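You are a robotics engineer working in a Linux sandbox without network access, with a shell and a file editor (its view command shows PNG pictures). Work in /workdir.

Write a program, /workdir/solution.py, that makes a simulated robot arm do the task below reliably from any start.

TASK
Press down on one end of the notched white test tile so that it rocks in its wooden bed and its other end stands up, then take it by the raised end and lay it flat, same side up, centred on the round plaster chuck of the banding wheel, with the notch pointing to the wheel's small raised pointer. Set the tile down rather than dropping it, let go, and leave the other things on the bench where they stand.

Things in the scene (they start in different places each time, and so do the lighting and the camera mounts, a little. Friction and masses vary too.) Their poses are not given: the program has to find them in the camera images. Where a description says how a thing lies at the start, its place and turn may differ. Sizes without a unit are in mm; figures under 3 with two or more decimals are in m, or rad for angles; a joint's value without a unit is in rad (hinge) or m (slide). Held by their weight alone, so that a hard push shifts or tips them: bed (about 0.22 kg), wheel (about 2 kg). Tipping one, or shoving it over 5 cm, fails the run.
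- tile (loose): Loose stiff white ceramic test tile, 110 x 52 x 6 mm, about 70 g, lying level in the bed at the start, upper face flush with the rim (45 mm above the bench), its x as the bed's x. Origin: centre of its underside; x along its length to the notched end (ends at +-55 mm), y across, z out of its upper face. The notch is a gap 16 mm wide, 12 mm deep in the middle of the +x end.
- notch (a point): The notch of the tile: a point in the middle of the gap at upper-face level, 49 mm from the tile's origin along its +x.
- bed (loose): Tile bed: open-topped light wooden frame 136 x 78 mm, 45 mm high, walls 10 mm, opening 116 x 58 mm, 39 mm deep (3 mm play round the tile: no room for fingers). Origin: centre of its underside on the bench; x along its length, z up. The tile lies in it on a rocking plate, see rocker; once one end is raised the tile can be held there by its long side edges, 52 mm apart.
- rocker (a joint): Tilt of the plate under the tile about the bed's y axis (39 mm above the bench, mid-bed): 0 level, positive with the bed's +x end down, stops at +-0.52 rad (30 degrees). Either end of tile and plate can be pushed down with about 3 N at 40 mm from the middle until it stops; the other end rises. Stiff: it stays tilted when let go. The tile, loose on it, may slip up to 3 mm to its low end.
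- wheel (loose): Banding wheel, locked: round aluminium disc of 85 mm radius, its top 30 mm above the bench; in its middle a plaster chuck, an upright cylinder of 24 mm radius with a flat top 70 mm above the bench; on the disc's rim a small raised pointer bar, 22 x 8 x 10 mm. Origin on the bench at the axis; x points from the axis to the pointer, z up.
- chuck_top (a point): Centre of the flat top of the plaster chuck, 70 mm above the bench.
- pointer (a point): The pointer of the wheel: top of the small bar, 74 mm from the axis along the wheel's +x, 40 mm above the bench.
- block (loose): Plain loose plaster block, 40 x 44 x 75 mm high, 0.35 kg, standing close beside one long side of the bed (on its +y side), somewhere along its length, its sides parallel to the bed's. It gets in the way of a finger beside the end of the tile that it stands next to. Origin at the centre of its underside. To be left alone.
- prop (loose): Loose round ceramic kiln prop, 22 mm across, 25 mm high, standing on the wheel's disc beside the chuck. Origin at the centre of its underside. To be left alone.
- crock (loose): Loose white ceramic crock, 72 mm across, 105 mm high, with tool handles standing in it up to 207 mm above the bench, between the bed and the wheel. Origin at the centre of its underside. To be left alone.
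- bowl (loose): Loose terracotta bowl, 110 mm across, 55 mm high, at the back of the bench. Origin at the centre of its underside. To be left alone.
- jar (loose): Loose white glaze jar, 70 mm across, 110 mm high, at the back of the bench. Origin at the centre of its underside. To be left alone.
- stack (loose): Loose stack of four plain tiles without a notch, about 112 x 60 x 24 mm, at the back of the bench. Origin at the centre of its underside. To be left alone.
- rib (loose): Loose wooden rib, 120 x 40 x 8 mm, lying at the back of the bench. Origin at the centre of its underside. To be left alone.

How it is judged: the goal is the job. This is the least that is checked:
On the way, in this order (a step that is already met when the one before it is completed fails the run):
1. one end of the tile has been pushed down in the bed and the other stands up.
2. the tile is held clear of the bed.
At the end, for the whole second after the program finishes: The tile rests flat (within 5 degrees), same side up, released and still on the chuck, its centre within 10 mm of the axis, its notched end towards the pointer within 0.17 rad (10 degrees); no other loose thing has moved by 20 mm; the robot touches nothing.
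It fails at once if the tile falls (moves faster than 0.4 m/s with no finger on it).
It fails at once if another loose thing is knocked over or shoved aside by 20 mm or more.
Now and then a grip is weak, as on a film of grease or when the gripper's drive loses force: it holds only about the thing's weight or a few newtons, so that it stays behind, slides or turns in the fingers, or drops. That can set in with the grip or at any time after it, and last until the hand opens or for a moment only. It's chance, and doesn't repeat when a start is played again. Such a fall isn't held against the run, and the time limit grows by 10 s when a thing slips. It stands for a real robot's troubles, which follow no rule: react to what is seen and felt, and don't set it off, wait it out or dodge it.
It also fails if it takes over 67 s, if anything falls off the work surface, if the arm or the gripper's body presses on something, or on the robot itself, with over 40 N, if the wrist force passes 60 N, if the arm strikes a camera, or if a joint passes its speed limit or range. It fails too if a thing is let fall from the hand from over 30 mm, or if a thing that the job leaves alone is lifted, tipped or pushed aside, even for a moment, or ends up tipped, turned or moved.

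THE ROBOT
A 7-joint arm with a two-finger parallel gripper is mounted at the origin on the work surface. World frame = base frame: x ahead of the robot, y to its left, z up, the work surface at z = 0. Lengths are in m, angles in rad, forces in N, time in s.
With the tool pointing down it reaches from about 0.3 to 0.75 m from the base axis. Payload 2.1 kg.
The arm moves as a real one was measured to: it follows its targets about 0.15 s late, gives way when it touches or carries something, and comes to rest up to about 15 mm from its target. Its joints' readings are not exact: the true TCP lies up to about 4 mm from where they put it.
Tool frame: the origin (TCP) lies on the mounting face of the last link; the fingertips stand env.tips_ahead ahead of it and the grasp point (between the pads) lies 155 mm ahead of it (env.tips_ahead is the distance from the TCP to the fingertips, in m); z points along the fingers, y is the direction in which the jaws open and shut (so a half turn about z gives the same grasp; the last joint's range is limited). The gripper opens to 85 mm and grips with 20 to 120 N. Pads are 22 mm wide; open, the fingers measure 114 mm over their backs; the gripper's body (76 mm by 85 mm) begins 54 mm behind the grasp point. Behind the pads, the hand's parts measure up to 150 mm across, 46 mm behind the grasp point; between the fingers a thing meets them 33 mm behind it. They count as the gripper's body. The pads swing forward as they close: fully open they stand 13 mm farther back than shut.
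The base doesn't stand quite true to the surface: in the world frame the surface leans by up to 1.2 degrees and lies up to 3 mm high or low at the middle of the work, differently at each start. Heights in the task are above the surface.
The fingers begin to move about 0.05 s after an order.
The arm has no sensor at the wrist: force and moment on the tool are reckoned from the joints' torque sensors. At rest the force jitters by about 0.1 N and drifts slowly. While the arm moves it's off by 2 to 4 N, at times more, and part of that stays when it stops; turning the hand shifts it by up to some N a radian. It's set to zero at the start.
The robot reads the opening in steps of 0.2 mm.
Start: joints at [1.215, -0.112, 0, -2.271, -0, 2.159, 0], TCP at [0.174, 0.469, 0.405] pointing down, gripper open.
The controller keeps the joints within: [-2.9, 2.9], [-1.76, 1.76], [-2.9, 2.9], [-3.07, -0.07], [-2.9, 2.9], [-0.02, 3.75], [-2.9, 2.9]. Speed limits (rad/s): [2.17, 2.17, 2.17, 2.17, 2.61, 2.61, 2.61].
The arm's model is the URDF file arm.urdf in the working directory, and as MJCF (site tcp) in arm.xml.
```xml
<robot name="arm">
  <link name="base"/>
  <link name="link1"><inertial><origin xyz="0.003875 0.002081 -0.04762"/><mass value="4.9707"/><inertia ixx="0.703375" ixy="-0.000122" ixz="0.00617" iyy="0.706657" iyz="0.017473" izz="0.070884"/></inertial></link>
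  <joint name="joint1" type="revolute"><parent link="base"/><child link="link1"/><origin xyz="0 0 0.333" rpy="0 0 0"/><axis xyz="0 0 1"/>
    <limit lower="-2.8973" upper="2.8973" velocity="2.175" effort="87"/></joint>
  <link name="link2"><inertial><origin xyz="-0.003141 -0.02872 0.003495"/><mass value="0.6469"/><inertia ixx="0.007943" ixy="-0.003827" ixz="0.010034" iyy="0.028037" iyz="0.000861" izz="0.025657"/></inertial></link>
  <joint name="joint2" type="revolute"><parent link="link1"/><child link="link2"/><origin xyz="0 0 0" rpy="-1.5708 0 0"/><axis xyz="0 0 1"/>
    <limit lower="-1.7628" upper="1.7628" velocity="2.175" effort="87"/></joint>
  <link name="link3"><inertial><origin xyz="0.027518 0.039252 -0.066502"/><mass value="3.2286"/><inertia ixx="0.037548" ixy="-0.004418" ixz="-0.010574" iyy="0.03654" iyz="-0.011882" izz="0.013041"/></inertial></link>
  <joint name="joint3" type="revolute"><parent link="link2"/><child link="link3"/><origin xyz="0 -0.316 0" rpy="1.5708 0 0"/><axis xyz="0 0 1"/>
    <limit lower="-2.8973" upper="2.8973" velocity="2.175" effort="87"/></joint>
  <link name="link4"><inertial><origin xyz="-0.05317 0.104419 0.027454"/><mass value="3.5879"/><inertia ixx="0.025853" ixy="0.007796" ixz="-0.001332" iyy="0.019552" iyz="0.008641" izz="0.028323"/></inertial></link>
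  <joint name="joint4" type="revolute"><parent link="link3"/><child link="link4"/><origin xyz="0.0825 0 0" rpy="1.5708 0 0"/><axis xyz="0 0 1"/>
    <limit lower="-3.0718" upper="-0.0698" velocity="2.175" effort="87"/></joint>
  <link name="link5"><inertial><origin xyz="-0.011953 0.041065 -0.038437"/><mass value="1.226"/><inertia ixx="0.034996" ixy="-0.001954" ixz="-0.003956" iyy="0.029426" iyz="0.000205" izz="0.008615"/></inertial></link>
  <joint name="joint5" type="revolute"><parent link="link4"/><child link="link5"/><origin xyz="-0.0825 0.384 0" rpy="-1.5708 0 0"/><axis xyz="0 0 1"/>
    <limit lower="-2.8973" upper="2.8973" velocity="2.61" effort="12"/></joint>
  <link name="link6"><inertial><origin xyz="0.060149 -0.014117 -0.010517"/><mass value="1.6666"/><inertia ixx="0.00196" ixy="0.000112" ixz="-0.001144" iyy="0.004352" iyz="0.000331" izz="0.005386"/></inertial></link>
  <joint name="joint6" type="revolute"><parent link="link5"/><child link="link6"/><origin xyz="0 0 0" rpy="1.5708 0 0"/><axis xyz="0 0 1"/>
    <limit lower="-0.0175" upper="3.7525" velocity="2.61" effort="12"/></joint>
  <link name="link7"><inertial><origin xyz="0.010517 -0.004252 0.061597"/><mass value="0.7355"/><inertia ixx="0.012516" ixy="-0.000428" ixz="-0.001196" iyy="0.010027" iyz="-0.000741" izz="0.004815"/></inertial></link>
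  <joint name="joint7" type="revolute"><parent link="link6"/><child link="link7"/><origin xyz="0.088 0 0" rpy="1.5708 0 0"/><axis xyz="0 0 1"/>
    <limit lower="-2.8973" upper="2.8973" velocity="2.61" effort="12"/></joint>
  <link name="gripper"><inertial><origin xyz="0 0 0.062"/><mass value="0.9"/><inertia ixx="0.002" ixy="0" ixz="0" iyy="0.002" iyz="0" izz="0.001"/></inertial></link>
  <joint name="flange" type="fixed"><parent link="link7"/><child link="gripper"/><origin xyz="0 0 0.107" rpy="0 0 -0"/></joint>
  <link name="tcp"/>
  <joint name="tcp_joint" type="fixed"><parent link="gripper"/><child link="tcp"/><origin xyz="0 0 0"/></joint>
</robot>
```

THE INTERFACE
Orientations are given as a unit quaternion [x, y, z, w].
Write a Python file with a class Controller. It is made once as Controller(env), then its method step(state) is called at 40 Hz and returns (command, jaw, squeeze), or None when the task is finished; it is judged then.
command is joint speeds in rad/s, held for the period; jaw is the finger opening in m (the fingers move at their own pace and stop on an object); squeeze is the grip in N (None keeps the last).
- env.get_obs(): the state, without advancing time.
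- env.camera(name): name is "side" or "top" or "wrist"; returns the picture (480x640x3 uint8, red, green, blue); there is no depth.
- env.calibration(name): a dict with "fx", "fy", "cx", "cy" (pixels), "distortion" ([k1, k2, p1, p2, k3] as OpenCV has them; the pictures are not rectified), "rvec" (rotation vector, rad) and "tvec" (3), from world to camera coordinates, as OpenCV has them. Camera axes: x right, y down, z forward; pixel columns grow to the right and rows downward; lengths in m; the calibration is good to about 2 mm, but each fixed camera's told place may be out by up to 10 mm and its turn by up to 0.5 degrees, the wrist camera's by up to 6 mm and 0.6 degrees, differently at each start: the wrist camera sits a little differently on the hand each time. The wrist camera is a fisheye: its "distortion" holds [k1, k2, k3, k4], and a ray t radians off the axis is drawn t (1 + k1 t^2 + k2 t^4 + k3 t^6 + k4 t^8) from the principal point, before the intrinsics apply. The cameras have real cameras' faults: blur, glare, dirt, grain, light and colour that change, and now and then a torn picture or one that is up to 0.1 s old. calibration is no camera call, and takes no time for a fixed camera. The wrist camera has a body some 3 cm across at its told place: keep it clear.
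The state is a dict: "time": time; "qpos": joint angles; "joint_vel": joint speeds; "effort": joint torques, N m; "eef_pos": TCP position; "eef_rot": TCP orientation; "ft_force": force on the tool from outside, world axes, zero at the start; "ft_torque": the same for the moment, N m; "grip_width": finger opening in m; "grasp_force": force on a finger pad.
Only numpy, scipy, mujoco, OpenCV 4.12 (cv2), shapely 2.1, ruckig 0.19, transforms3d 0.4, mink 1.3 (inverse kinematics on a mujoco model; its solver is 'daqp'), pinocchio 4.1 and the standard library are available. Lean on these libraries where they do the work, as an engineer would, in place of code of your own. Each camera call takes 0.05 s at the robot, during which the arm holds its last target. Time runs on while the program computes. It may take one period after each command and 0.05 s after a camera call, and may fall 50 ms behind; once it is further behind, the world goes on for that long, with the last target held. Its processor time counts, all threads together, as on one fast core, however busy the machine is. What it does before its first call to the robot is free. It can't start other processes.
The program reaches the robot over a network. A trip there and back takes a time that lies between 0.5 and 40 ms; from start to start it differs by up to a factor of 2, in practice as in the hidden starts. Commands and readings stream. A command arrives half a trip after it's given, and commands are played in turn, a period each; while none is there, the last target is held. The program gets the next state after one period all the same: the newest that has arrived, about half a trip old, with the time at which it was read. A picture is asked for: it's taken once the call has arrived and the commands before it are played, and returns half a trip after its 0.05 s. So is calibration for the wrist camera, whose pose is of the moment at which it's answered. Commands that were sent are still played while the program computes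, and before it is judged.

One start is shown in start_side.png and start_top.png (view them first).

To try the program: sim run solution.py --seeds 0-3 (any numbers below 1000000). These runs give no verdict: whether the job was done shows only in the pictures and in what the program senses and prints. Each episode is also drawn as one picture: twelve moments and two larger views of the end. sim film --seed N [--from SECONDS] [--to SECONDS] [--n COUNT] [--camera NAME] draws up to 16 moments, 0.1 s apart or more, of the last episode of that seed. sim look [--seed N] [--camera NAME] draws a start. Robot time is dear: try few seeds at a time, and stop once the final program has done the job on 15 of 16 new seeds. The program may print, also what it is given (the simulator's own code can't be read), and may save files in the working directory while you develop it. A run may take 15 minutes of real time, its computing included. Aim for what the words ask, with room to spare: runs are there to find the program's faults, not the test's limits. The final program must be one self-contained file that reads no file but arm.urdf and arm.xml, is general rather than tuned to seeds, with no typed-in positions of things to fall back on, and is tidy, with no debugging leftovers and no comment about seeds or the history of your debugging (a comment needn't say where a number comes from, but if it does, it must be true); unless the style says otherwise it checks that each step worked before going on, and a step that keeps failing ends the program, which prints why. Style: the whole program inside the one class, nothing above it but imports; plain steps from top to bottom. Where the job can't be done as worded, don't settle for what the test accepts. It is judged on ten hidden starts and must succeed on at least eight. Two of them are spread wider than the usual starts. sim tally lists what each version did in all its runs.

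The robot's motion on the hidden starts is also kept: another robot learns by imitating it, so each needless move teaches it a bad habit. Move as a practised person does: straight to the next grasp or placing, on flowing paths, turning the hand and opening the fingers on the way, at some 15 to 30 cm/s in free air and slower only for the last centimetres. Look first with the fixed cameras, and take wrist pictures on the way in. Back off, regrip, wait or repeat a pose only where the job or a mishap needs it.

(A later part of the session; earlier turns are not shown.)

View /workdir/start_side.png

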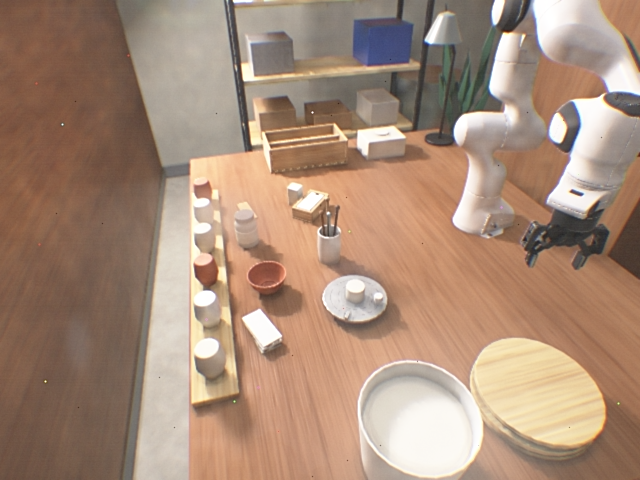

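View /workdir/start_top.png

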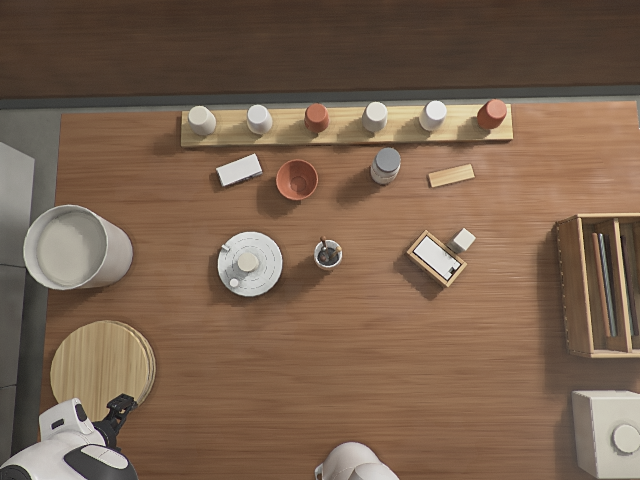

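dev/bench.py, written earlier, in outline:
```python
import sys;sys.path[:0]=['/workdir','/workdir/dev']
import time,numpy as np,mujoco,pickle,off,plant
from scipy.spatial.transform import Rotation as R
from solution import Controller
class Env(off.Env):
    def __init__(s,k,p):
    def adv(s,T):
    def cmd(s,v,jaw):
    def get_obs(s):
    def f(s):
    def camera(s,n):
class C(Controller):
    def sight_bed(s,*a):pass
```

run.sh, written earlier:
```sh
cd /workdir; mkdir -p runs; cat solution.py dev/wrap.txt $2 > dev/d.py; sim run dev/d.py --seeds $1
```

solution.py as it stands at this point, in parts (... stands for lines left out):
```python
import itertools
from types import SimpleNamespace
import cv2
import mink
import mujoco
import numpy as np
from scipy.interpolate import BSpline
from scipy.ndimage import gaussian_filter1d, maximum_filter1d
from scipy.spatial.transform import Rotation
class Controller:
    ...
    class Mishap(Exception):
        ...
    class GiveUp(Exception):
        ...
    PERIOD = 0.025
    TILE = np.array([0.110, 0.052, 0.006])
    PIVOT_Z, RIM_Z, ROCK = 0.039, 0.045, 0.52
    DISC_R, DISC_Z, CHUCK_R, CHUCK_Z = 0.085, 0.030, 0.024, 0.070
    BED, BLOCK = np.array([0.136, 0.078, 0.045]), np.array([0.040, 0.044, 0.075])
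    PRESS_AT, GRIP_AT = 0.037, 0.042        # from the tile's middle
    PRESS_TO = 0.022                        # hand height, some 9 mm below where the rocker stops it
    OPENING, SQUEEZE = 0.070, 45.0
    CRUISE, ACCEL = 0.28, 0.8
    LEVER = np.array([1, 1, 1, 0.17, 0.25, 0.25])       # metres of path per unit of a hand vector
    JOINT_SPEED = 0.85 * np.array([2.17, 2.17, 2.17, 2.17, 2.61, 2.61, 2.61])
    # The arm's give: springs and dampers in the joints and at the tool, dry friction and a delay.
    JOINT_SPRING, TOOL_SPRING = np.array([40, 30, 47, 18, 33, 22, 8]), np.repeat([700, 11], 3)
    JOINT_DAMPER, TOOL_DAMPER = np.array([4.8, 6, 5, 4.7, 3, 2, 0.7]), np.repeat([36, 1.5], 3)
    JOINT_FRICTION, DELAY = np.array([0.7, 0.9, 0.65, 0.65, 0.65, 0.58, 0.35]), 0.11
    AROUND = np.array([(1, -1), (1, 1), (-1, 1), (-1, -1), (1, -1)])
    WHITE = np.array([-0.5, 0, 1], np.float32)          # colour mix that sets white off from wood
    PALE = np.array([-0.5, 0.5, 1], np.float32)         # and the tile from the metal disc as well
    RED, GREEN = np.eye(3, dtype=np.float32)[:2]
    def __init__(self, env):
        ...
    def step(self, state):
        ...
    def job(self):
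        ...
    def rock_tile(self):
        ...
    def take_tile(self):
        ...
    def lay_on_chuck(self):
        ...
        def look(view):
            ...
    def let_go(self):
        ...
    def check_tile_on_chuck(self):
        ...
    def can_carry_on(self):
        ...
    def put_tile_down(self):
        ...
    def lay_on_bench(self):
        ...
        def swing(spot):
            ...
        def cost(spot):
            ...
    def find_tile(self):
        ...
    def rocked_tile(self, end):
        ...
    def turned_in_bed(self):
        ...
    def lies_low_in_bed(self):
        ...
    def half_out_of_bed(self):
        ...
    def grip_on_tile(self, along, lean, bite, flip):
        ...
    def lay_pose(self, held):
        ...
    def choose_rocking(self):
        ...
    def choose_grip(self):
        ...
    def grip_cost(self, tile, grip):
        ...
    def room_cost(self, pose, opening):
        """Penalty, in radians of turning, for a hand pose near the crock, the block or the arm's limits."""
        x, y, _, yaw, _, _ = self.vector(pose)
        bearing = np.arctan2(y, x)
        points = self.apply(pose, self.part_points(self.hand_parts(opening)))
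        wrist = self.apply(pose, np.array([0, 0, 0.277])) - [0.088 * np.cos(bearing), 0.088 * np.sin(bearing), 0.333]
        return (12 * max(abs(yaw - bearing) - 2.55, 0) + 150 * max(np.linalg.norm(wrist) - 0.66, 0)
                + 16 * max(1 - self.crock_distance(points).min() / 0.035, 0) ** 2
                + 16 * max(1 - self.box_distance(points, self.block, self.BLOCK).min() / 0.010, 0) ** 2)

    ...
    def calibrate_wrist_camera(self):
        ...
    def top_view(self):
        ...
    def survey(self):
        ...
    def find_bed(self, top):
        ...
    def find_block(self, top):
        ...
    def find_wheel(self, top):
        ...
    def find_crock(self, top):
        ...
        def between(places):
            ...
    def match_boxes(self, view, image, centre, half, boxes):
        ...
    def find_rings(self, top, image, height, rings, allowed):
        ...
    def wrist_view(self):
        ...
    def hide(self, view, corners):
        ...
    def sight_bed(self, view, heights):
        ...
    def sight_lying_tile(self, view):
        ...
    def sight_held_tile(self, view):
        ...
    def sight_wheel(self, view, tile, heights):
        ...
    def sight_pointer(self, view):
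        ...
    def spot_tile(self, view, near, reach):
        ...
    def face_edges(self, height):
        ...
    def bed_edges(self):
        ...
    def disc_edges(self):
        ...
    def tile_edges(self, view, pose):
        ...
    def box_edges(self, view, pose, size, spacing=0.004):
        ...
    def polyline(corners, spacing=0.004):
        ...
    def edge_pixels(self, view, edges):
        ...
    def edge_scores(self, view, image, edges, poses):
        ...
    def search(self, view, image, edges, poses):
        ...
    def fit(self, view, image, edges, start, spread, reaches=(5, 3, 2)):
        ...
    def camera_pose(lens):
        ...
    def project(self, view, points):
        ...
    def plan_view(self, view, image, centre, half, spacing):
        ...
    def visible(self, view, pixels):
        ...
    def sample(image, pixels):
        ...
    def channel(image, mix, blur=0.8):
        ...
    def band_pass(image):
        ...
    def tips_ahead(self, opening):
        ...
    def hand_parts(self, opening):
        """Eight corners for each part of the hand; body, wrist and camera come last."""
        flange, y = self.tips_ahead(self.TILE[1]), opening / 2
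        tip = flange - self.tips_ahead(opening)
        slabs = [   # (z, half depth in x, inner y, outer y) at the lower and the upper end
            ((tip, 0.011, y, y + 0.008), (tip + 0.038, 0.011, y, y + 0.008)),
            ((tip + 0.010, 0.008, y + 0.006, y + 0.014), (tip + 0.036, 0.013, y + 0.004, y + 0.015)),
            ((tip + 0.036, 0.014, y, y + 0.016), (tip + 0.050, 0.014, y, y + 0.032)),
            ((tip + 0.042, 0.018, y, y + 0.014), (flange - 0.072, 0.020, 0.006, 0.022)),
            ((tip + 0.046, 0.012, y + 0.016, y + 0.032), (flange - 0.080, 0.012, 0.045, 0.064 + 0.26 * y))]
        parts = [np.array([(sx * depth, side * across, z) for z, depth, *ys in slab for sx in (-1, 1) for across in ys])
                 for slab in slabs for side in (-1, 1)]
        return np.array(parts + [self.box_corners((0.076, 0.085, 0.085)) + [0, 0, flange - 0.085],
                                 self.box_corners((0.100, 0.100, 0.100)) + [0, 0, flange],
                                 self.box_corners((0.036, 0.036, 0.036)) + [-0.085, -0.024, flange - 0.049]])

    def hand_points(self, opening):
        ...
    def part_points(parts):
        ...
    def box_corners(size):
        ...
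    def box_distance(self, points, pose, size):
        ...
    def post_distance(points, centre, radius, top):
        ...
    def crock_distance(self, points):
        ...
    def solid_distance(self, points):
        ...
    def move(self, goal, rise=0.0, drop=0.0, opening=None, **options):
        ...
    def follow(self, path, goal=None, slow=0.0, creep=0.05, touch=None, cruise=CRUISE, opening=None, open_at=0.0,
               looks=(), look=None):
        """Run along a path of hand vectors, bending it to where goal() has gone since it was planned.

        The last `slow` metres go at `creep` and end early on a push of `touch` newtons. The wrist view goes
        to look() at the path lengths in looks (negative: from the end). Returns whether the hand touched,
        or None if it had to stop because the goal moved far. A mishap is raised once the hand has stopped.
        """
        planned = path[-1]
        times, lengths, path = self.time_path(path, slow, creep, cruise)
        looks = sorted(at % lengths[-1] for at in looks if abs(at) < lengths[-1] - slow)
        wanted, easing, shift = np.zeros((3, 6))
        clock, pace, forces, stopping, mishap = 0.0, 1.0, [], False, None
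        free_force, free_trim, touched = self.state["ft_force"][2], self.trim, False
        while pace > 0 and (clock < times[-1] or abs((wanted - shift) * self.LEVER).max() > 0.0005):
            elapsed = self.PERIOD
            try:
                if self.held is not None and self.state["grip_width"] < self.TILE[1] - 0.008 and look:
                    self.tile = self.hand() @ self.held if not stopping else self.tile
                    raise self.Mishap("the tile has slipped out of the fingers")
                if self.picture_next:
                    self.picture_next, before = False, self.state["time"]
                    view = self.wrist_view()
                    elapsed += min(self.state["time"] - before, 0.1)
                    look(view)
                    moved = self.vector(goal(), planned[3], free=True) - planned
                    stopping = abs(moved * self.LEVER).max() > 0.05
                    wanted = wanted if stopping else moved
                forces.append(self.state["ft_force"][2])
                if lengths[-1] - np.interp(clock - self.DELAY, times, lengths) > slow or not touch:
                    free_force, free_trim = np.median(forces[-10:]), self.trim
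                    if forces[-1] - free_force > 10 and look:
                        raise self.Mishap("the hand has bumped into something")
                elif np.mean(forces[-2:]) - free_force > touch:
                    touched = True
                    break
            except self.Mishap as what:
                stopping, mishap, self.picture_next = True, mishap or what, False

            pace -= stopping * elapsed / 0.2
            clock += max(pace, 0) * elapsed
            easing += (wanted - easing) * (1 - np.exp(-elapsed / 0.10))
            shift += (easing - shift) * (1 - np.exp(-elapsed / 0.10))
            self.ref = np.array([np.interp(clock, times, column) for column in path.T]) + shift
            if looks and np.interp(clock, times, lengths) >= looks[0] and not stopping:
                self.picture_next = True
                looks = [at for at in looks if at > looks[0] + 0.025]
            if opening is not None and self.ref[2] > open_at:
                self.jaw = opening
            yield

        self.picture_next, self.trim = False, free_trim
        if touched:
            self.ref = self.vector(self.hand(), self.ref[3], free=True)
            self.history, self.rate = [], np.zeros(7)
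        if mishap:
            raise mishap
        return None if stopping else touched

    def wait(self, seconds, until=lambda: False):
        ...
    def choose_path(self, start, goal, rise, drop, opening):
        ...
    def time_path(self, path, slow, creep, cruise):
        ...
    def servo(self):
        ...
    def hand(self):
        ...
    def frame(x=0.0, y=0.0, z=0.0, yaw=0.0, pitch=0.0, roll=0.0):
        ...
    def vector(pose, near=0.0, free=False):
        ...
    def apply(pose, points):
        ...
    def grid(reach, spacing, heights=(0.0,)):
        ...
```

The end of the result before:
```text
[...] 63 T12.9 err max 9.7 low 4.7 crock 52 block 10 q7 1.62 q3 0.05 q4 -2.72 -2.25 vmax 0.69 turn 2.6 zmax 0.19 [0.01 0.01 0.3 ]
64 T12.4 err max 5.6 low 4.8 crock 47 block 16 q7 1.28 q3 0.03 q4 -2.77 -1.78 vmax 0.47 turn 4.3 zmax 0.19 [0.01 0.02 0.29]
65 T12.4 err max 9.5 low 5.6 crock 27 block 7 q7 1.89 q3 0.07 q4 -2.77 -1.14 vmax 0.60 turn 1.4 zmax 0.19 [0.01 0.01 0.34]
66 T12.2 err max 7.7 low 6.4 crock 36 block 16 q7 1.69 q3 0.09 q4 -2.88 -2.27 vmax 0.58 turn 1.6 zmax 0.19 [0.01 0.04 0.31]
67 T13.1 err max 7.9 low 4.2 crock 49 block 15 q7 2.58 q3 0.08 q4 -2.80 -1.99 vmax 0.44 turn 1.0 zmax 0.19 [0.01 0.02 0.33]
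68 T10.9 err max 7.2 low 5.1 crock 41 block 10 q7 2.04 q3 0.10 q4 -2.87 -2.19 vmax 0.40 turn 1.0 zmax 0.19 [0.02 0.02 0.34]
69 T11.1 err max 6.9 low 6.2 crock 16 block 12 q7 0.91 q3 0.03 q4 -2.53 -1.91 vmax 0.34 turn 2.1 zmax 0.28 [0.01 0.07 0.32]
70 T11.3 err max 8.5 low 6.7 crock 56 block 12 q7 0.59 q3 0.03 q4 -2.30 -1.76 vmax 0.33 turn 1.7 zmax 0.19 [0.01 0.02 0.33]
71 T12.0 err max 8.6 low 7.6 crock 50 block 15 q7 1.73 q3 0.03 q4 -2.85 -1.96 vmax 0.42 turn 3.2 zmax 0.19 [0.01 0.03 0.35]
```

```bash
cd /workdir; cat > dev/b2.py <<'E'
import sys;sys.path[:0]=['/workdir','/workdir/dev']
import bench,numpy as np
np.set_printoptions(precision=2,suppress=True,linewidth=200)
for k in (13,44,26,39,30):
    c,L=bench.run(k,np.load('dev/p.npy'));print(k,c.crock,c.vector(c.grip),(np.linalg.inv(c.bed)@c.block)[:2,3]*1e3)
    V=np.array([abs(l['joint_vel']).max() for l in L]);i=V.argmax() if k in(13,44) else np.argmin([l['block' if k==26 else 'crock'] for l in L])
    for l in L[i-20:i+20:4]: print('  %.2f'%l['time'],l['ref'],l['qpos'],l['joint_vel'],'%.3f %.3f'%(l['crock'],l['block']))
E
python dev/b2.py
```

```text
13 [0.5 0. ] [ 0.04  0.   -0.01 -3.14 -0.52  0.  ] [-4. 78.]
  9.19 [ 0.57  0.11  0.24  0.55 -0.35 -0.  ] [ 0.06 -0.03  0.03 -2.25  0.28  2.48 -0.75] [ 0.47 -0.28  0.08 -0.58 -0.05  0.78  1.29] 0.068 0.264
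  9.29 [ 0.57  0.13  0.24  0.47 -0.38 -0.  ] [ 0.11 -0.06  0.04 -2.31  0.27  2.56 -0.61] [ 0.48 -0.26  0.08 -0.58 -0.26  0.8   1.44] 0.073 0.282
  9.39 [ 0.56  0.15  0.23  0.4  -0.4  -0.  ] [ 0.15 -0.08  0.05 -2.36  0.23  2.64 -0.46] [ 0.47 -0.22  0.06 -0.57 -0.48  0.79  1.6 ] 0.079 0.299
  9.49 [ 0.54  0.17  0.23  0.32 -0.43 -0.  ] [ 0.2  -0.1   0.05 -2.42  0.17  2.71 -0.29] [ 0.43 -0.18  0.07 -0.55 -0.78  0.75  1.84] 0.084 0.315
  9.59 [ 0.53  0.19  0.22  0.25 -0.45 -0.  ] [ 0.24 -0.12  0.06 -2.47  0.07  2.78 -0.09] [ 0.35 -0.13  0.1  -0.5  -1.14  0.66  2.12] 0.087 0.329
  9.76 [ 0.51  0.22  0.2   0.13 -0.49 -0.  ] [ 0.28 -0.13  0.08 -2.54 -0.16  2.87  0.29] [ 0.14 -0.03  0.12 -0.29 -1.52  0.35  2.24] 0.101 0.353
  9.86 [ 0.5   0.24  0.19  0.07 -0.51 -0.  ] [ 0.29 -0.13  0.09 -2.56 -0.29  2.9   0.48] [ 0.05 -0.    0.07 -0.15 -0.81  0.18  1.22] 0.111 0.364
  10.03 [ 0.49  0.25  0.16  0.02 -0.52 -0.  ] [ 0.3  -0.12  0.1  -2.57 -0.49  2.9   0.74] [ 0.16  0.13  0.   -0.   -1.57  0.    2.01] 0.120 0.373
  10.13 [ 0.49  0.25  0.14  0.02 -0.52 -0.  ] [ 0.32 -0.11  0.1  -2.57 -0.6   2.9   0.89] [ 0.16  0.18 -0.    0.03 -0.85  0.    1.14] 0.130 0.382
  10.30 [ 0.49  0.25  0.12  0.02 -0.52 -0.  ] [ 0.36 -0.05  0.08 -2.55 -0.85  2.9   1.18] [ 0.37  0.49 -0.25  0.15 -1.89  0.    2.12] 0.141 0.390
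44 [ 0.53 -0.  ] [-0.04  0.   -0.01  3.14  0.13  0.  ] [38. 76.]
  6.99 [ 0.39  0.21  0.17  0.32 -0.28  0.  ] [ 0.61 -0.23 -0.06 -2.69 -0.37  2.73  0.75] [-0.12 -0.53 -0.27 -0.53  0.97  0.12 -2.19] 0.182 0.058
  7.16 [ 0.38  0.17  0.17  0.51 -0.24  0.  ] [ 0.58 -0.31 -0.1  -2.77 -0.21  2.73  0.37] [-0.21 -0.5  -0.22 -0.39  0.93 -0.09 -2.24] 0.156 0.069
  7.26 [ 0.38  0.15  0.17  0.61 -0.22  0.  ] [ 0.56 -0.36 -0.12 -2.8  -0.14  2.72  0.21] [-0.1  -0.37 -0.15 -0.24  0.39 -0.13 -1.23] 0.145 0.081
  7.36 [ 0.38  0.14  0.17  0.72 -0.19  0.  ] [ 0.55 -0.39 -0.13 -2.82 -0.09  2.7   0.06] [-0.27 -0.27 -0.06 -0.13  0.61 -0.39 -1.77] 0.139 0.094
  7.46 [ 0.38  0.12  0.18  0.83 -0.17  0.  ] [ 0.51 -0.41 -0.13 -2.83 -0.03  2.65 -0.14] [-0.56 -0.2  -0.   -0.02  0.63 -0.54 -2.13] 0.126 0.099
  7.56 [ 0.38  0.1   0.18  0.93 -0.15  0.  ] [ 0.44 -0.43 -0.13 -2.83  0.03  2.59 -0.36] [-0.7  -0.17  0.    0.02  0.53 -0.58 -2.25] 0.110 0.108
  7.73 [ 0.38  0.07  0.18  1.11 -0.11  0.  ] [ 0.31 -0.45 -0.12 -2.81  0.09  2.49 -0.72] [-0.67 -0.03  0.12  0.17  0.25 -0.5  -1.62] 0.086 0.134
  7.83 [ 0.38  0.05  0.18  1.21 -0.09  0.  ] [ 0.27 -0.45 -0.11 -2.79  0.1   2.45 -0.86] [-0.41  0.    0.07  0.17  0.   -0.44 -1.45] 0.079 0.147
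  7.93 [ 0.39  0.03  0.18  1.31 -0.07  0.  ] [ 0.21 -0.45 -0.1  -2.77  0.1   2.4  -1.03] [-0.74  0.07  0.17  0.27 -0.   -0.51 -2.01] 0.073 0.164
  8.03 [ 0.39  0.01  0.18  1.42 -0.04  0.  ] [ 0.13 -0.43 -0.08 -2.74  0.09  2.35 -1.24] [-0.88  0.18  0.16  0.36 -0.21 -0.43 -1.99] 0.062 0.191
26 [0.53 0.03] [-0.04  0.   -0.01  3.14  0.26  0.  ] [ 4. 70.]
  6.05 [ 0.48  0.22  0.07 -1.83 -0.26  0.  ] [ 0.51  0.34 -0.   -2.12 -0.24  2.26  2.5 ] [-0.01  0.17  0.   -0.   -0.02  0.18  0.06] 0.134 0.009
  6.15 [ 0.48  0.22  0.06 -1.83 -0.26  0.  ] [ 0.51  0.36 -0.   -2.12 -0.24  2.27  2.51] [-0.01  0.1   0.   -0.   -0.02  0.11  0.04] 0.135 0.008
  6.25 [ 0.48  0.22  0.06 -1.83 -0.26  0.  ] [ 0.5   0.36 -0.   -2.12 -0.25  2.28  2.51] [-0.    0.06  0.   -0.   -0.01  0.07  0.03] 0.135 0.008
  6.35 [ 0.48  0.22  0.05 -1.83 -0.26  0.  ] [ 0.5   0.37  0.   -2.12 -0.25  2.29  2.51] [-0.    0.06  0.   -0.   -0.01  0.06  0.03] 0.136 0.006
  6.45 [ 0.48  0.22  0.05 -1.83 -0.26  0.  ] [ 0.5   0.38  0.   -2.12 -0.25  2.3   2.52] [-0.    0.06 -0.   -0.   -0.01  0.06  0.02] 0.137 0.004
  6.55 [ 0.48  0.22  0.05 -1.83 -0.26  0.  ] [ 0.5   0.38 -0.   -2.12 -0.25  2.3   2.52] [-0.    0.01 -0.   -0.   -0.    0.    0.  ] 0.137 0.002
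  6.65 [ 0.48  0.22  0.05 -1.83 -0.26  0.  ] [ 0.5   0.38 -0.   -2.12 -0.25  2.3   2.52] [-0. -0. -0. -0. -0.  0.  0.] 0.137 0.008
  6.75 [ 0.48  0.22  0.05 -1.83 -0.26  0.  ] [ 0.5   0.38 -0.   -2.12 -0.25  2.3   2.52] [-0.  0. -0. -0. -0.  0.  0.] 0.137 0.008
  6.85 [ 0.48  0.22  0.06 -1.83 -0.26  0.  ] [ 0.5   0.38 -0.   -2.12 -0.25  2.3   2.52] [-0.   -0.01 -0.    0.   -0.   -0.    0.  ] 0.137 0.008
  6.95 [ 0.48  0.22  0.07 -1.83 -0.26  0.  ] [ 0.5   0.37 -0.   -2.12 -0.25  2.29  2.52] [-0.   -0.12  0.   -0.    0.   -0.1  -0.  ] 0.136 0.009
39 [ 0.58 -0.02] [ 0.04  0.   -0.01  0.    0.26  0.  ] [-22.  72.]
  7.31 [ 0.66 -0.18  0.15 -1.22 -0.26  0.  ] [-0.18  0.4  -0.02 -1.79 -0.29  2.31  1.21] [-0.09  0.4   0.08 -0.18 -0.22  0.53  0.31] 0.060 0.107
  7.41 [ 0.66 -0.18  0.12 -1.22 -0.26  0.  ] [-0.19  0.44 -0.02 -1.8  -0.31  2.36  1.23] [-0.09  0.38  0.06 -0.14 -0.15  0.51  0.17] 0.032 0.080
  7.58 [ 0.66 -0.18  0.1  -1.22 -0.26  0.  ] [-0.2   0.5  -0.01 -1.82 -0.33  2.43  1.26] [-0.03  0.27  0.01 -0.03 -0.11  0.29  0.12] 0.006 0.047
  7.68 [ 0.66 -0.18  0.08 -1.22 -0.26  0.  ] [-0.21  0.52 -0.01 -1.82 -0.34  2.46  1.27] [-0.02  0.2   0.   -0.01 -0.08  0.21  0.09] 0.001 0.036
  7.85 [ 0.66 -0.18  0.07 -1.22 -0.26  0.  ] [-0.21  0.55 -0.01 -1.82 -0.36  2.48  1.28] [-0.02  0.15  0.02 -0.   -0.08  0.13  0.08] -0.001 0.028
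  7.95 [ 0.66 -0.18  0.06 -1.22 -0.26  0.  ] [-0.21  0.56 -0.01 -1.82 -0.36  2.49  1.29] [-0.01  0.12  0.   -0.   -0.05  0.11  0.05] -0.004 0.026
  8.05 [ 0.66 -0.18  0.06 -1.22 -0.26  0.  ] [-0.21  0.57 -0.01 -1.82 -0.37  2.5   1.29] [-0.02  0.1   0.01  0.   -0.05  0.09  0.05] -0.003 0.025
  8.15 [ 0.66 -0.18  0.06 -1.22 -0.26  0.  ] [-0.21  0.58 -0.01 -1.82 -0.37  2.51  1.29] [-0.01  0.09  0.    0.   -0.04  0.08  0.04] -0.003 0.022
  8.25 [ 0.66 -0.18  0.05 -1.22 -0.26  0.  ] [-0.21  0.59 -0.01 -1.82 -0.38  2.52  1.3 ] [-0.01  0.08  0.    0.   -0.04  0.07  0.04] -0.003 0.021
  8.35 [ 0.66 -0.18  0.05 -1.22 -0.26  0.  ] [-0.21  0.6  -0.01 -1.82 -0.38  2.53  1.3 ] [-0.    0.05  0.    0.   -0.03  0.05  0.03] -0.003 0.018
30 [0.49 0.05] [ 0.04  0.   -0.01  0.    0.52  0.  ] [-8. 74.]
  5.69 [ 0.46  0.15  0.2   0.62  0.   -0.  ] [ 0.32 -0.16  0.   -2.33 -0.01  2.16 -0.34] [-0.02  0.37 -0.   -0.2   0.12  0.62  0.51] 0.039 0.160
  5.79 [ 0.46  0.15  0.17  0.61  0.   -0.  ] [ 0.32 -0.12  0.   -2.36 -0.    2.24 -0.3 ] [-0.    0.45 -0.   -0.31  0.06  0.79  0.27] 0.027 0.135
  5.89 [ 0.46  0.15  0.15  0.61  0.   -0.  ] [ 0.32 -0.07  0.   -2.39  0.    2.32 -0.28] [-0.    0.49 -0.   -0.3   0.    0.79  0.06] 0.020 0.106
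  5.99 [ 0.46  0.15  0.12  0.61  0.   -0.  ] [ 0.32 -0.02  0.   -2.42  0.    2.39 -0.28] [-0.    0.5  -0.   -0.22  0.    0.73  0.  ] 0.005 0.078
  6.16 [0.46 0.15 0.1  0.61 0.   0.  ] [ 0.32  0.05  0.   -2.44  0.    2.49 -0.28] [-0.    0.35 -0.   -0.08  0.    0.45 -0.  ] 0.001 0.042
  6.26 [0.46 0.15 0.08 0.61 0.   0.  ] [ 0.32  0.09  0.   -2.45  0.    2.53 -0.28] [-0.    0.27 -0.   -0.05  0.    0.33 -0.  ] 0.001 0.029
  6.43 [0.46 0.15 0.07 0.61 0.   0.  ] [ 0.32  0.12  0.   -2.45  0.    2.58 -0.28] [-0.    0.19 -0.   -0.04  0.    0.24 -0.  ] 0.002 0.016
  6.53 [0.46 0.15 0.06 0.61 0.   0.  ] [ 0.32  0.14  0.   -2.46  0.    2.6  -0.28] [-0.    0.16 -0.   -0.01  0.    0.17 -0.  ] 0.003 0.013
  6.63 [0.46 0.15 0.06 0.61 0.   0.  ] [ 0.32  0.15  0.   -2.46  0.    2.61 -0.28] [-0.    0.14 -0.   -0.   -0.    0.14 -0.  ] 0.004 0.013
  6.73 [0.46 0.15 0.06 0.61 0.   0.  ] [ 0.32  0.17  0.   -2.46  0.    2.62 -0.28] [-0.    0.13 -0.   -0.   -0.    0.12 -0.  ] 0.005 0.013
```

```bash
cd /workdir; python - <<'E'
s=open('solution.py').read()
def rep(a,b):
    global s
    assert a in s,a
    s=s.replace(a,b)
rep("OPENING, SQUEEZE = 0.070, 45.0","OPENING, SQUEEZE = 0.067, 45.0")
rep("self.box_corners((0.100, 0.100, 0.100))","self.box_corners((0.086, 0.086, 0.100))")
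rep("self.box_corners((0.036, 0.036, 0.036)) + [-0.085, -0.024, flange - 0.049]","self.box_corners((0.032, 0.032, 0.032)) + [-0.085, -0.024, flange - 0.047]")
rep("""        return (12 * max(abs(yaw - bearing) - 2.55, 0) + 150 * max(np.linalg.norm(wrist) - 0.66, 0)
""","""        sixth = 3.0 - np.hypot(x, y) - 1.2 * pose[:2, 2] @ (np.cos(bearing), np.sin(bearing))   # roughly; singular at pi
        return (12 * max(abs(yaw - bearing) - 2.55, 0) + 8 * max(sixth - 2.75, 0) + 150 * max(np.linalg.norm(wrist) - 0.66, 0)
""")
rep("self.BLOCK).min() / 0.010","self.BLOCK).min() / 0.012")
rep("""            pace -= stopping * elapsed / 0.2
""","""            if stopping:
                pace -= elapsed / 0.2
            else:                           # ease off where a joint has to hurry
                pace = np.clip(pace + 8 * elapsed * min(0.7 - abs(self.rate / self.JOINT_SPEED).max(), 0.2), 0.3, 1)
""")
open('solution.py','w').write(s)
E
for i in 0 1 2 3; do OMP_NUM_THREADS=1 OPENBLAS_NUM_THREADS=1 python dev/bench.py "range($i,72,4)" > /tmp/b$i & done; wait; cat /tmp/b? | sort -n | awk '$5>13||$9<22||$11<9||$20>.8'; sh dev/run.sh 2-5
```

```text
6 T11.6 err max 6.1 low 4.0 crock 19 block 16 q7 2.18 q3 0.04 q4 -2.45 -1.52 vmax 0.43 turn 1.4 zmax 0.28 [0.01 0.09 0.33]
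7 T13.5 err max 8.9 low 6.6 crock 37 block 8 q7 1.99 q3 0.08 q4 -2.69 -1.56 vmax 0.57 turn 2.8 zmax 0.28 [0.01 0.03 0.37]
18 T13.5 err max 13.0 low 4.6 crock 30 block 16 q7 2.72 q3 0.13 q4 -2.67 -1.78 vmax 0.85 turn 3.8 zmax 0.19 [0.01 0.03 0.31]
21 T11.1 err max 13.1 low 8.5 crock 67 block 16 q7 1.68 q3 0.09 q4 -2.80 -1.79 vmax 0.65 turn 0.8 zmax 0.19 [0.01 0.02 0.33]
24 T12.3 err max 10.2 low 6.7 crock 41 block 13 q7 2.71 q3 0.05 q4 -2.80 -2.27 vmax 0.82 turn 3.9 zmax 0.19 [0.01 0.02 0.34]
26 T12.3 err max 7.2 low 6.1 crock 21 block 5 q7 2.41 q3 0.04 q4 -2.56 -2.05 vmax 0.76 turn 5.9 zmax 0.19 [0.01 0.04 0.31]
30 T13.1 err max 6.2 low 4.1 crock 1 block 11 q7 1.39 q3 0.05 q4 -2.70 -2.03 vmax 0.43 turn 4.0 zmax 0.34 [0.01 0.09 0.37]
31 T11.7 err max 12.0 low 5.7 crock 62 block 12 q7 1.95 q3 0.05 q4 -2.73 -2.27 vmax 0.82 turn 3.2 zmax 0.19 [0.01 0.01 0.28]
39 T13.8 err max 4.9 low 4.2 crock -1 block 17 q7 1.70 q3 0.04 q4 -2.38 -1.55 vmax 0.64 turn 3.0 zmax 0.34 [0.02 0.08 0.35]
41 T11.5 err max 9.5 low 6.0 crock 39 block 7 q7 1.76 q3 0.04 q4 -2.27 -1.16 vmax 0.38 turn 2.1 zmax 0.19 [0.01 0.01 0.29]
42 T11.1 err max 6.6 low 6.6 crock 21 block 13 q7 2.57 q3 0.06 q4 -2.46 -1.88 vmax 0.46 turn 0.5 zmax 0.19 [0.01 0.01 0.31]
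44 T11.5 err max 9.5 low 6.9 crock 20 block 13 q7 2.35 q3 0.10 q4 -2.84 -2.27 vmax 0.85 turn 3.8 zmax 0.19 [0.01 0.06 0.29]
47 T11.5 err max 14.4 low 7.7 crock 43 block 14 q7 0.75 q3 0.04 q4 -2.49 -1.33 vmax 0.61 turn 2.1 zmax 0.19 [0.01 0.03 0.32]
49 T12.5 err max 15.9 low 9.1 crock 40 block 14 q7 2.70 q3 0.24 q4 -2.61 -1.25 vmax 0.58 turn 4.5 zmax 0.18 [0.01 0.02 0.28]
50 T12.0 err max 6.9 low 3.9 crock 21 block 13 q7 2.63 q3 0.09 q4 -2.31 -1.52 vmax 0.54 turn 4.3 zmax 0.19 [0.01 0.02 0.3 ]
53 T13.7 err max 6.5 low 4.1 crock 19 block 12 q7 1.70 q3 0.07 q4 -2.68 -1.84 vmax 0.67 turn 3.1 zmax 0.28 [0.01 0.09 0.32]
54 T13.6 err max 8.5 low 5.2 crock 45 block 14 q7 2.78 q3 0.15 q4 -2.76 -1.94 vmax 0.84 turn 3.6 zmax 0.19 [0.01 0.02 0.33]
58 T12.2 err max 7.6 low 5.7 crock 40 block 6 q7 2.03 q3 0.07 q4 -2.78 -1.73 vmax 0.54 turn 0.5 zmax 0.19 [0.02 0.03 0.35]
65 T12.4 err max 9.4 low 5.6 crock 27 block 8 q7 1.89 q3 0.07 q4 -2.77 -1.14 vmax 0.60 turn 1.4 zmax 0.19 [0.01 0.01 0.31]
69 T11.1 err max 6.9 low 6.2 crock 17 block 12 q7 0.91 q3 0.03 q4 -2.53 -1.91 vmax 0.34 turn 2.1 zmax 0.28 [0.02 0.08 0.29]
seed 2: ran (12.8 s, 0.4 s of it while the program computed)
  peaks (forces smoothed over 0.04 s; joint_speed as a share of its limit): {'wrist_N': 17.03, 'joint_speed': 0.36}
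  printed:
      ptr 195 6.1 1.5 -> 195.0
    bed [ 0.4514  0.2141  0.0056 -2.5693  0.      0.    ] 1.0
    bed [ 0.4525  0.2126  0.0045 -2.5742  0.      0.    ] 1.0
    bed [ 0.4516  0.2146  0.0029 -2.5743  0.      0.    ] 0.9014084507042254
    lying [ 0.0035 -0.0024 -0.0037 -0.0049  0.0091 -0.    ] 0.8080808080808081
    lying [ 0.0033 -0.0009 -0.0037 -0.0019  0.0146  0.    ] 0.8181818181818182
    held [-0.0025  0.0004 -0.0028 -0.0012  0.0354 -0.0001] 0.7702702702702703 5.0699238777160645 5.0699238777160645 False
    held [ 0.0015  0.0005 -0.0017  0.0021  0.0155 -0.    ] 0.8157894736842105 5.547390937805176 5.547390937805176 False
    held [ 0.0003  0.0006 -0.0003  0.0032 -0.015  -0.    ] 0.961038961038961 5.506493353074597 5.506493353074597 False
    held [-0.0003  0.0006  0.0004  0.0042  0.0022  0.    ] 0.8666666666666667 6.140706708354335 6.140706708354335 False
    held [ 0.      0.0006 -0.0005  0.0046 -0.0154 -0.    ] 1.0 6.228128740864415 6.228128740864415 False
    wheel [ 0.4322 -0.3286 -0.0064 -2.8798  0.      0.    ] 0.8083333333333333
      ptr 193 7.4 0.7 -> 194.0
    held [-0.0001  0.0005 -0.0004  0.0056 -0.0069 -0.    ] 1.0 5.753358902469758 5.753358902469758 False
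    wheel [ 0.4318 -0.33   -0.0073 -2.8972  0.      0.    ] 0.8764044943820225
      ptr 193 5.9 2.0 -> 194.0
    held [-0.      0.0005 -0.0001  0.0052 -0.0048 -0.    ] 0.9342105263157895 4.836635112762451 4.836635112762451 False
    wheel [ 0.433  -0.3311 -0.0097 -2.8972  0.      0.    ] 0.9636363636363636
      ptr 208 2.2 0.7 -> 194.0
    held [ 0.0001  0.0004 -0.0002  0.0035  0.0055 -0.    ] 0.987012987012987 4.785210132598877 4.785210132598877 False
    wheel [ 0.434  -0.3255 -0.0093 -2.8972  0.      0.    ] 0.9848484848484849
      ptr 260 0.7 0.6 -> 194.0
    wheel [ 0.4336 -0.3259 -0.0077 -2.8972  0.      0.    ] 0.9649122807017544
      ptr 199 8.3 0.8 -> 194.0
    final [-0.0007 -0.0001  0.     -0.0015  0.      0.    ] 0.6161616161616161
    log 4
seed 3: ran (15.41 s, 0.59 s of it while the program computed)
  peaks (forces smoothed over 0.04 s; joint_speed as a share of its limit): {'wrist_N': 10.29, 'joint_speed': 0.71}
  printed:
      ptr 237 5.0 1.2 -> 237.0
    bed [ 0.5592 -0.3367 -0.0001  0.5112  0.      0.    ] 1.0
    bed [ 0.5609 -0.3376 -0.0018  0.5151  0.      0.    ] 1.0
    bed [ 0.5602 -0.3353 -0.0028  0.5104  0.      0.    ] 0.9910714285714286
    lying [ 0.0069 -0.0016 -0.0021 -0.0031  0.0003 -0.    ] 0.883495145631068
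    lying [ 0.0031 -0.0002 -0.0027 -0.0044 -0.0047 -0.    ] 1.0
    held [-0.0016 -0.0013 -0.0017  0.0029  0.0175 -0.    ] 0.9761904761904762 4.694326612684462 4.694326612684462 False
    held [-0.002  -0.0012 -0.0015  0.0027  0.0173  0.    ] 1.0 4.519557952880859 4.519557952880859 False
    held [-0.0023 -0.0009 -0.0011  0.0026  0.0161  0.    ] 0.9090909090909091 5.135839674207899 5.135839674207899 False
    held [ 0.006  -0.0007 -0.0016 -0.0004  0.0023 -0.    ] 0.5853658536585366 3.6331194709329044 3.6331194709329044 False
    held [-0.0001 -0.0006 -0.0016 -0.0004  0.0053 -0.    ] 0.6097560975609756 5.515174416934743 5.4248404251901725 False
    held [-0.0013 -0.0003 -0.0013  0.0001 -0.0142  0.    ] 0.717948717948718 5.749482004266036 5.749482004266036 False
    wheel [ 0.4482  0.1984 -0.0072 -2.1468  0.      0.    ] 0.8791208791208791
      ptr 236 7.5 2.0 -> 236.0
    held [ 0.     -0.0005 -0.0012  0.0003 -0.0041  0.    ] 0.625 5.154825310958059 5.154825310958059 False
    wheel [ 0.4492  0.2067 -0.0104 -2.1642  0.      0.    ] 0.775
      ptr 235 8.1 2.3 -> 236.0
    held [ 0.0055 -0.0009 -0.0012  0.0019  0.0147  0.    ] 1.0 5.425874597886029 5.425874597886029 False
    wheel [ 0.447   0.1992 -0.0041 -2.1642  0.      0.    ] 0.7669902912621359
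      ptr 56 2.7 1.7 -> 236.0
    wheel [ 0.4462  0.1983 -0.006  -2.1642  0.      0.    ] 0.7647058823529411
      ptr 57 3.2 2.5 -> 236.0
    final [-0.0052 -0.0024  0.      0.01    0.      0.    ] 0.44660194174757284
    log 6
seed 4: ran (16.94 s, 0.64 s of it while the program computed)
  peaks (forces smoothed over 0.04 s; joint_speed as a share of its limit): {'wrist_N': 18.72, 'joint_speed': 0.61}
  printed:
      ptr 239 3.4 1.4 -> 239.0
    bed [0.5112 0.3365 0.0065 3.65   0.     0.    ] 1.0
    bed [0.5107 0.3371 0.0064 3.6458 0.     0.    ] 1.0
    bed [0.5095 0.3382 0.0057 3.647  0.     0.    ] 1.0
    lying [ 0.0048 -0.0014 -0.003   0.0013  0.0098  0.    ] 0.8181818181818182
    lying [ 0.0069 -0.0005 -0.0056  0.0015 -0.0046 -0.    ] 0.8383838383838383
    held [ 0.0047  0.0005 -0.0211  0.0063  0.4251  0.0026] 0.5 4.061316287878788 2.253018651689802 False
    6.8 s: the tile has slipped out of the fingers
    found [ 0.5058  0.3354  0.0383  3.656   0.5373 -0.0039] False
    lying [-0.0001 -0.0006  0.0001  0.0018  0.0048 -0.    ] 0.8737864077669902
    lying [ 0.0007 -0.0005 -0.0006 -0.002   0.0006  0.    ] 0.8484848484848485
    held [-0.0006 -0.0003  0.0014 -0.0063 -0.056   0.0004] 0.863013698630137 5.6096165097993 4.9026484335622476 False
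    held [-0.0003 -0.0003  0.0008 -0.0025 -0.0192  0.0001] 0.875 6.320776170299899 6.320776170299899 False
    held [ 0.0001 -0.0002  0.0002 -0.0029 -0.0088  0.0002] 0.8611111111111112 6.2049250448903726 6.2049250448903726 False
    held [ 0.0002 -0.0003 -0.0003 -0.001   0.0008  0.0001] 0.9041095890410958 6.149818666519657 6.149818666519657 False
    held [ 0.0002 -0.0003  0.0004  0.0003 -0.0052 -0.    ] 0.6986301369863014 5.4432742211126515 5.4432742211126515 False
    wheel [ 0.5059 -0.1893  0.0077 -2.1118  0.      0.    ] 0.6739130434782609
      ptr 239 7.0 1.1 -> 239.0
    held [ 0.0001 -0.0004  0.0001  0.001  -0.0054 -0.0001] 0.7945205479452054 5.0203763900264615 5.0203763900264615 False
    wheel [ 0.5053 -0.189   0.0102 -2.1118  0.      0.    ] 0.9038461538461539
      ptr 247 2.8 0.8 -> 239.0
    held [-0.0001 -0.0005 -0.0008 -0.005   0.01   -0.    ] 0.8082191780821918 4.5228945824407765 4.5228945824407765 False
    wheel [ 0.5057 -0.1866  0.0033 -2.1118  0.      0.    ] 1.0
      ptr 292 1.0 0.9 -> 239.0
    wheel [ 0.5056 -0.1866  0.003  -2.1118  0.      0.    ] 0.9696969696969697
      ptr 58 2.3 1.0 -> 239.0
    final [ 0.0008  0.0003  0.     -0.0202  0.      0.    ] 0.797979797979798
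    log 7
seed 5: ran (14.57 s, 0.36 s of it while the program computed)
  peaks (forces smoothed over 0.04 s; joint_speed as a share of its limit): {'wrist_N': 7.52, 'joint_speed': 0.72}
  printed:
      ptr 195 7.5 1.4 -> 195.0
    bed [ 0.4673 -0.247  -0.0016 -1.3599  0.      0.    ] 1.0
    bed [ 0.4677 -0.245  -0.0034 -1.3565  0.      0.    ] 0.95
    bed [ 0.4681 -0.2433 -0.0044 -1.359   0.      0.    ] 0.9322033898305084
    lying [-0.0015  0.0007  0.0005 -0.0002  0.4932 -0.0001] 0.5858585858585859
    lying [ 0.0009  0.0003 -0.0003 -0.0103 -0.2635  0.0026] 0.5353535353535354
    held [-0.0015  0.0004 -0.004   0.001   0.0584  0.0001] 0.7866666666666666 6.26800905424973 6.2155313799458165 False
    held [ 0.0031  0.0005 -0.0033  0.0062  0.0419  0.0004] 0.8846153846153846 6.270100116729736 6.270100116729736 False
    held [ 0.0003  0.0006  0.0001  0.0038 -0.0073 -0.    ] 0.8846153846153846 6.4422712326049805 6.4422712326049805 False
    held [ 0.0001  0.0006 -0.0001  0.0066  0.0007 -0.    ] 0.9743589743589743 6.1314473152160645 6.1314473152160645 False
    held [ 0.      0.0007  0.0001  0.005  -0.0011 -0.    ] 0.9230769230769231 6.03540563583374 6.03540563583374 False
    held [-0.0004  0.0008 -0.0003  0.0047 -0.0247 -0.    ] 0.8701298701298701 4.817115306854248 4.817115306854248 False
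    wheel [ 0.4446  0.3582 -0.0012  3.4034  0.      0.    ] 0.9615384615384616
      ptr 188 3.9 0.4 -> 195.0
    held [-0.0001  0.0009 -0.0004  0.0069 -0.0103  0.    ] 0.8181818181818182 3.891063928604126 3.891063928604126 False
    wheel [0.4448 0.3573 0.0014 3.4034 0.     0.    ] 1.0
      ptr 307 0.7 0.7 -> 195.0
    held [ 0.      0.0008 -0.0004  0.008   0.0049 -0.    ] 0.8311688311688312 3.38870906829834 3.38870906829834 False
    wheel [ 0.4426  0.3544 -0.      3.4034  0.      0.    ] 1.0
      ptr 273 1.1 0.6 -> 195.0
    wheel [0.4429 0.3549 0.0019 3.4034 0.     0.    ] 0.9824561403508771
      ptr 297 0.9 0.8 -> 195.0
    final [-0.0009  0.0022  0.      0.0038  0.      0.    ] 0.8686868686868687
    log 5
seed 2 drawn, picture: /workdir/pics/film_10_2.png
seed 3 drawn, picture: /workdir/pics/film_10_3.png
seed 4 drawn, picture: /workdir/pics/film_10_4.png
seed 5 drawn, picture: /workdir/pics/film_10_5.png
4 run
```

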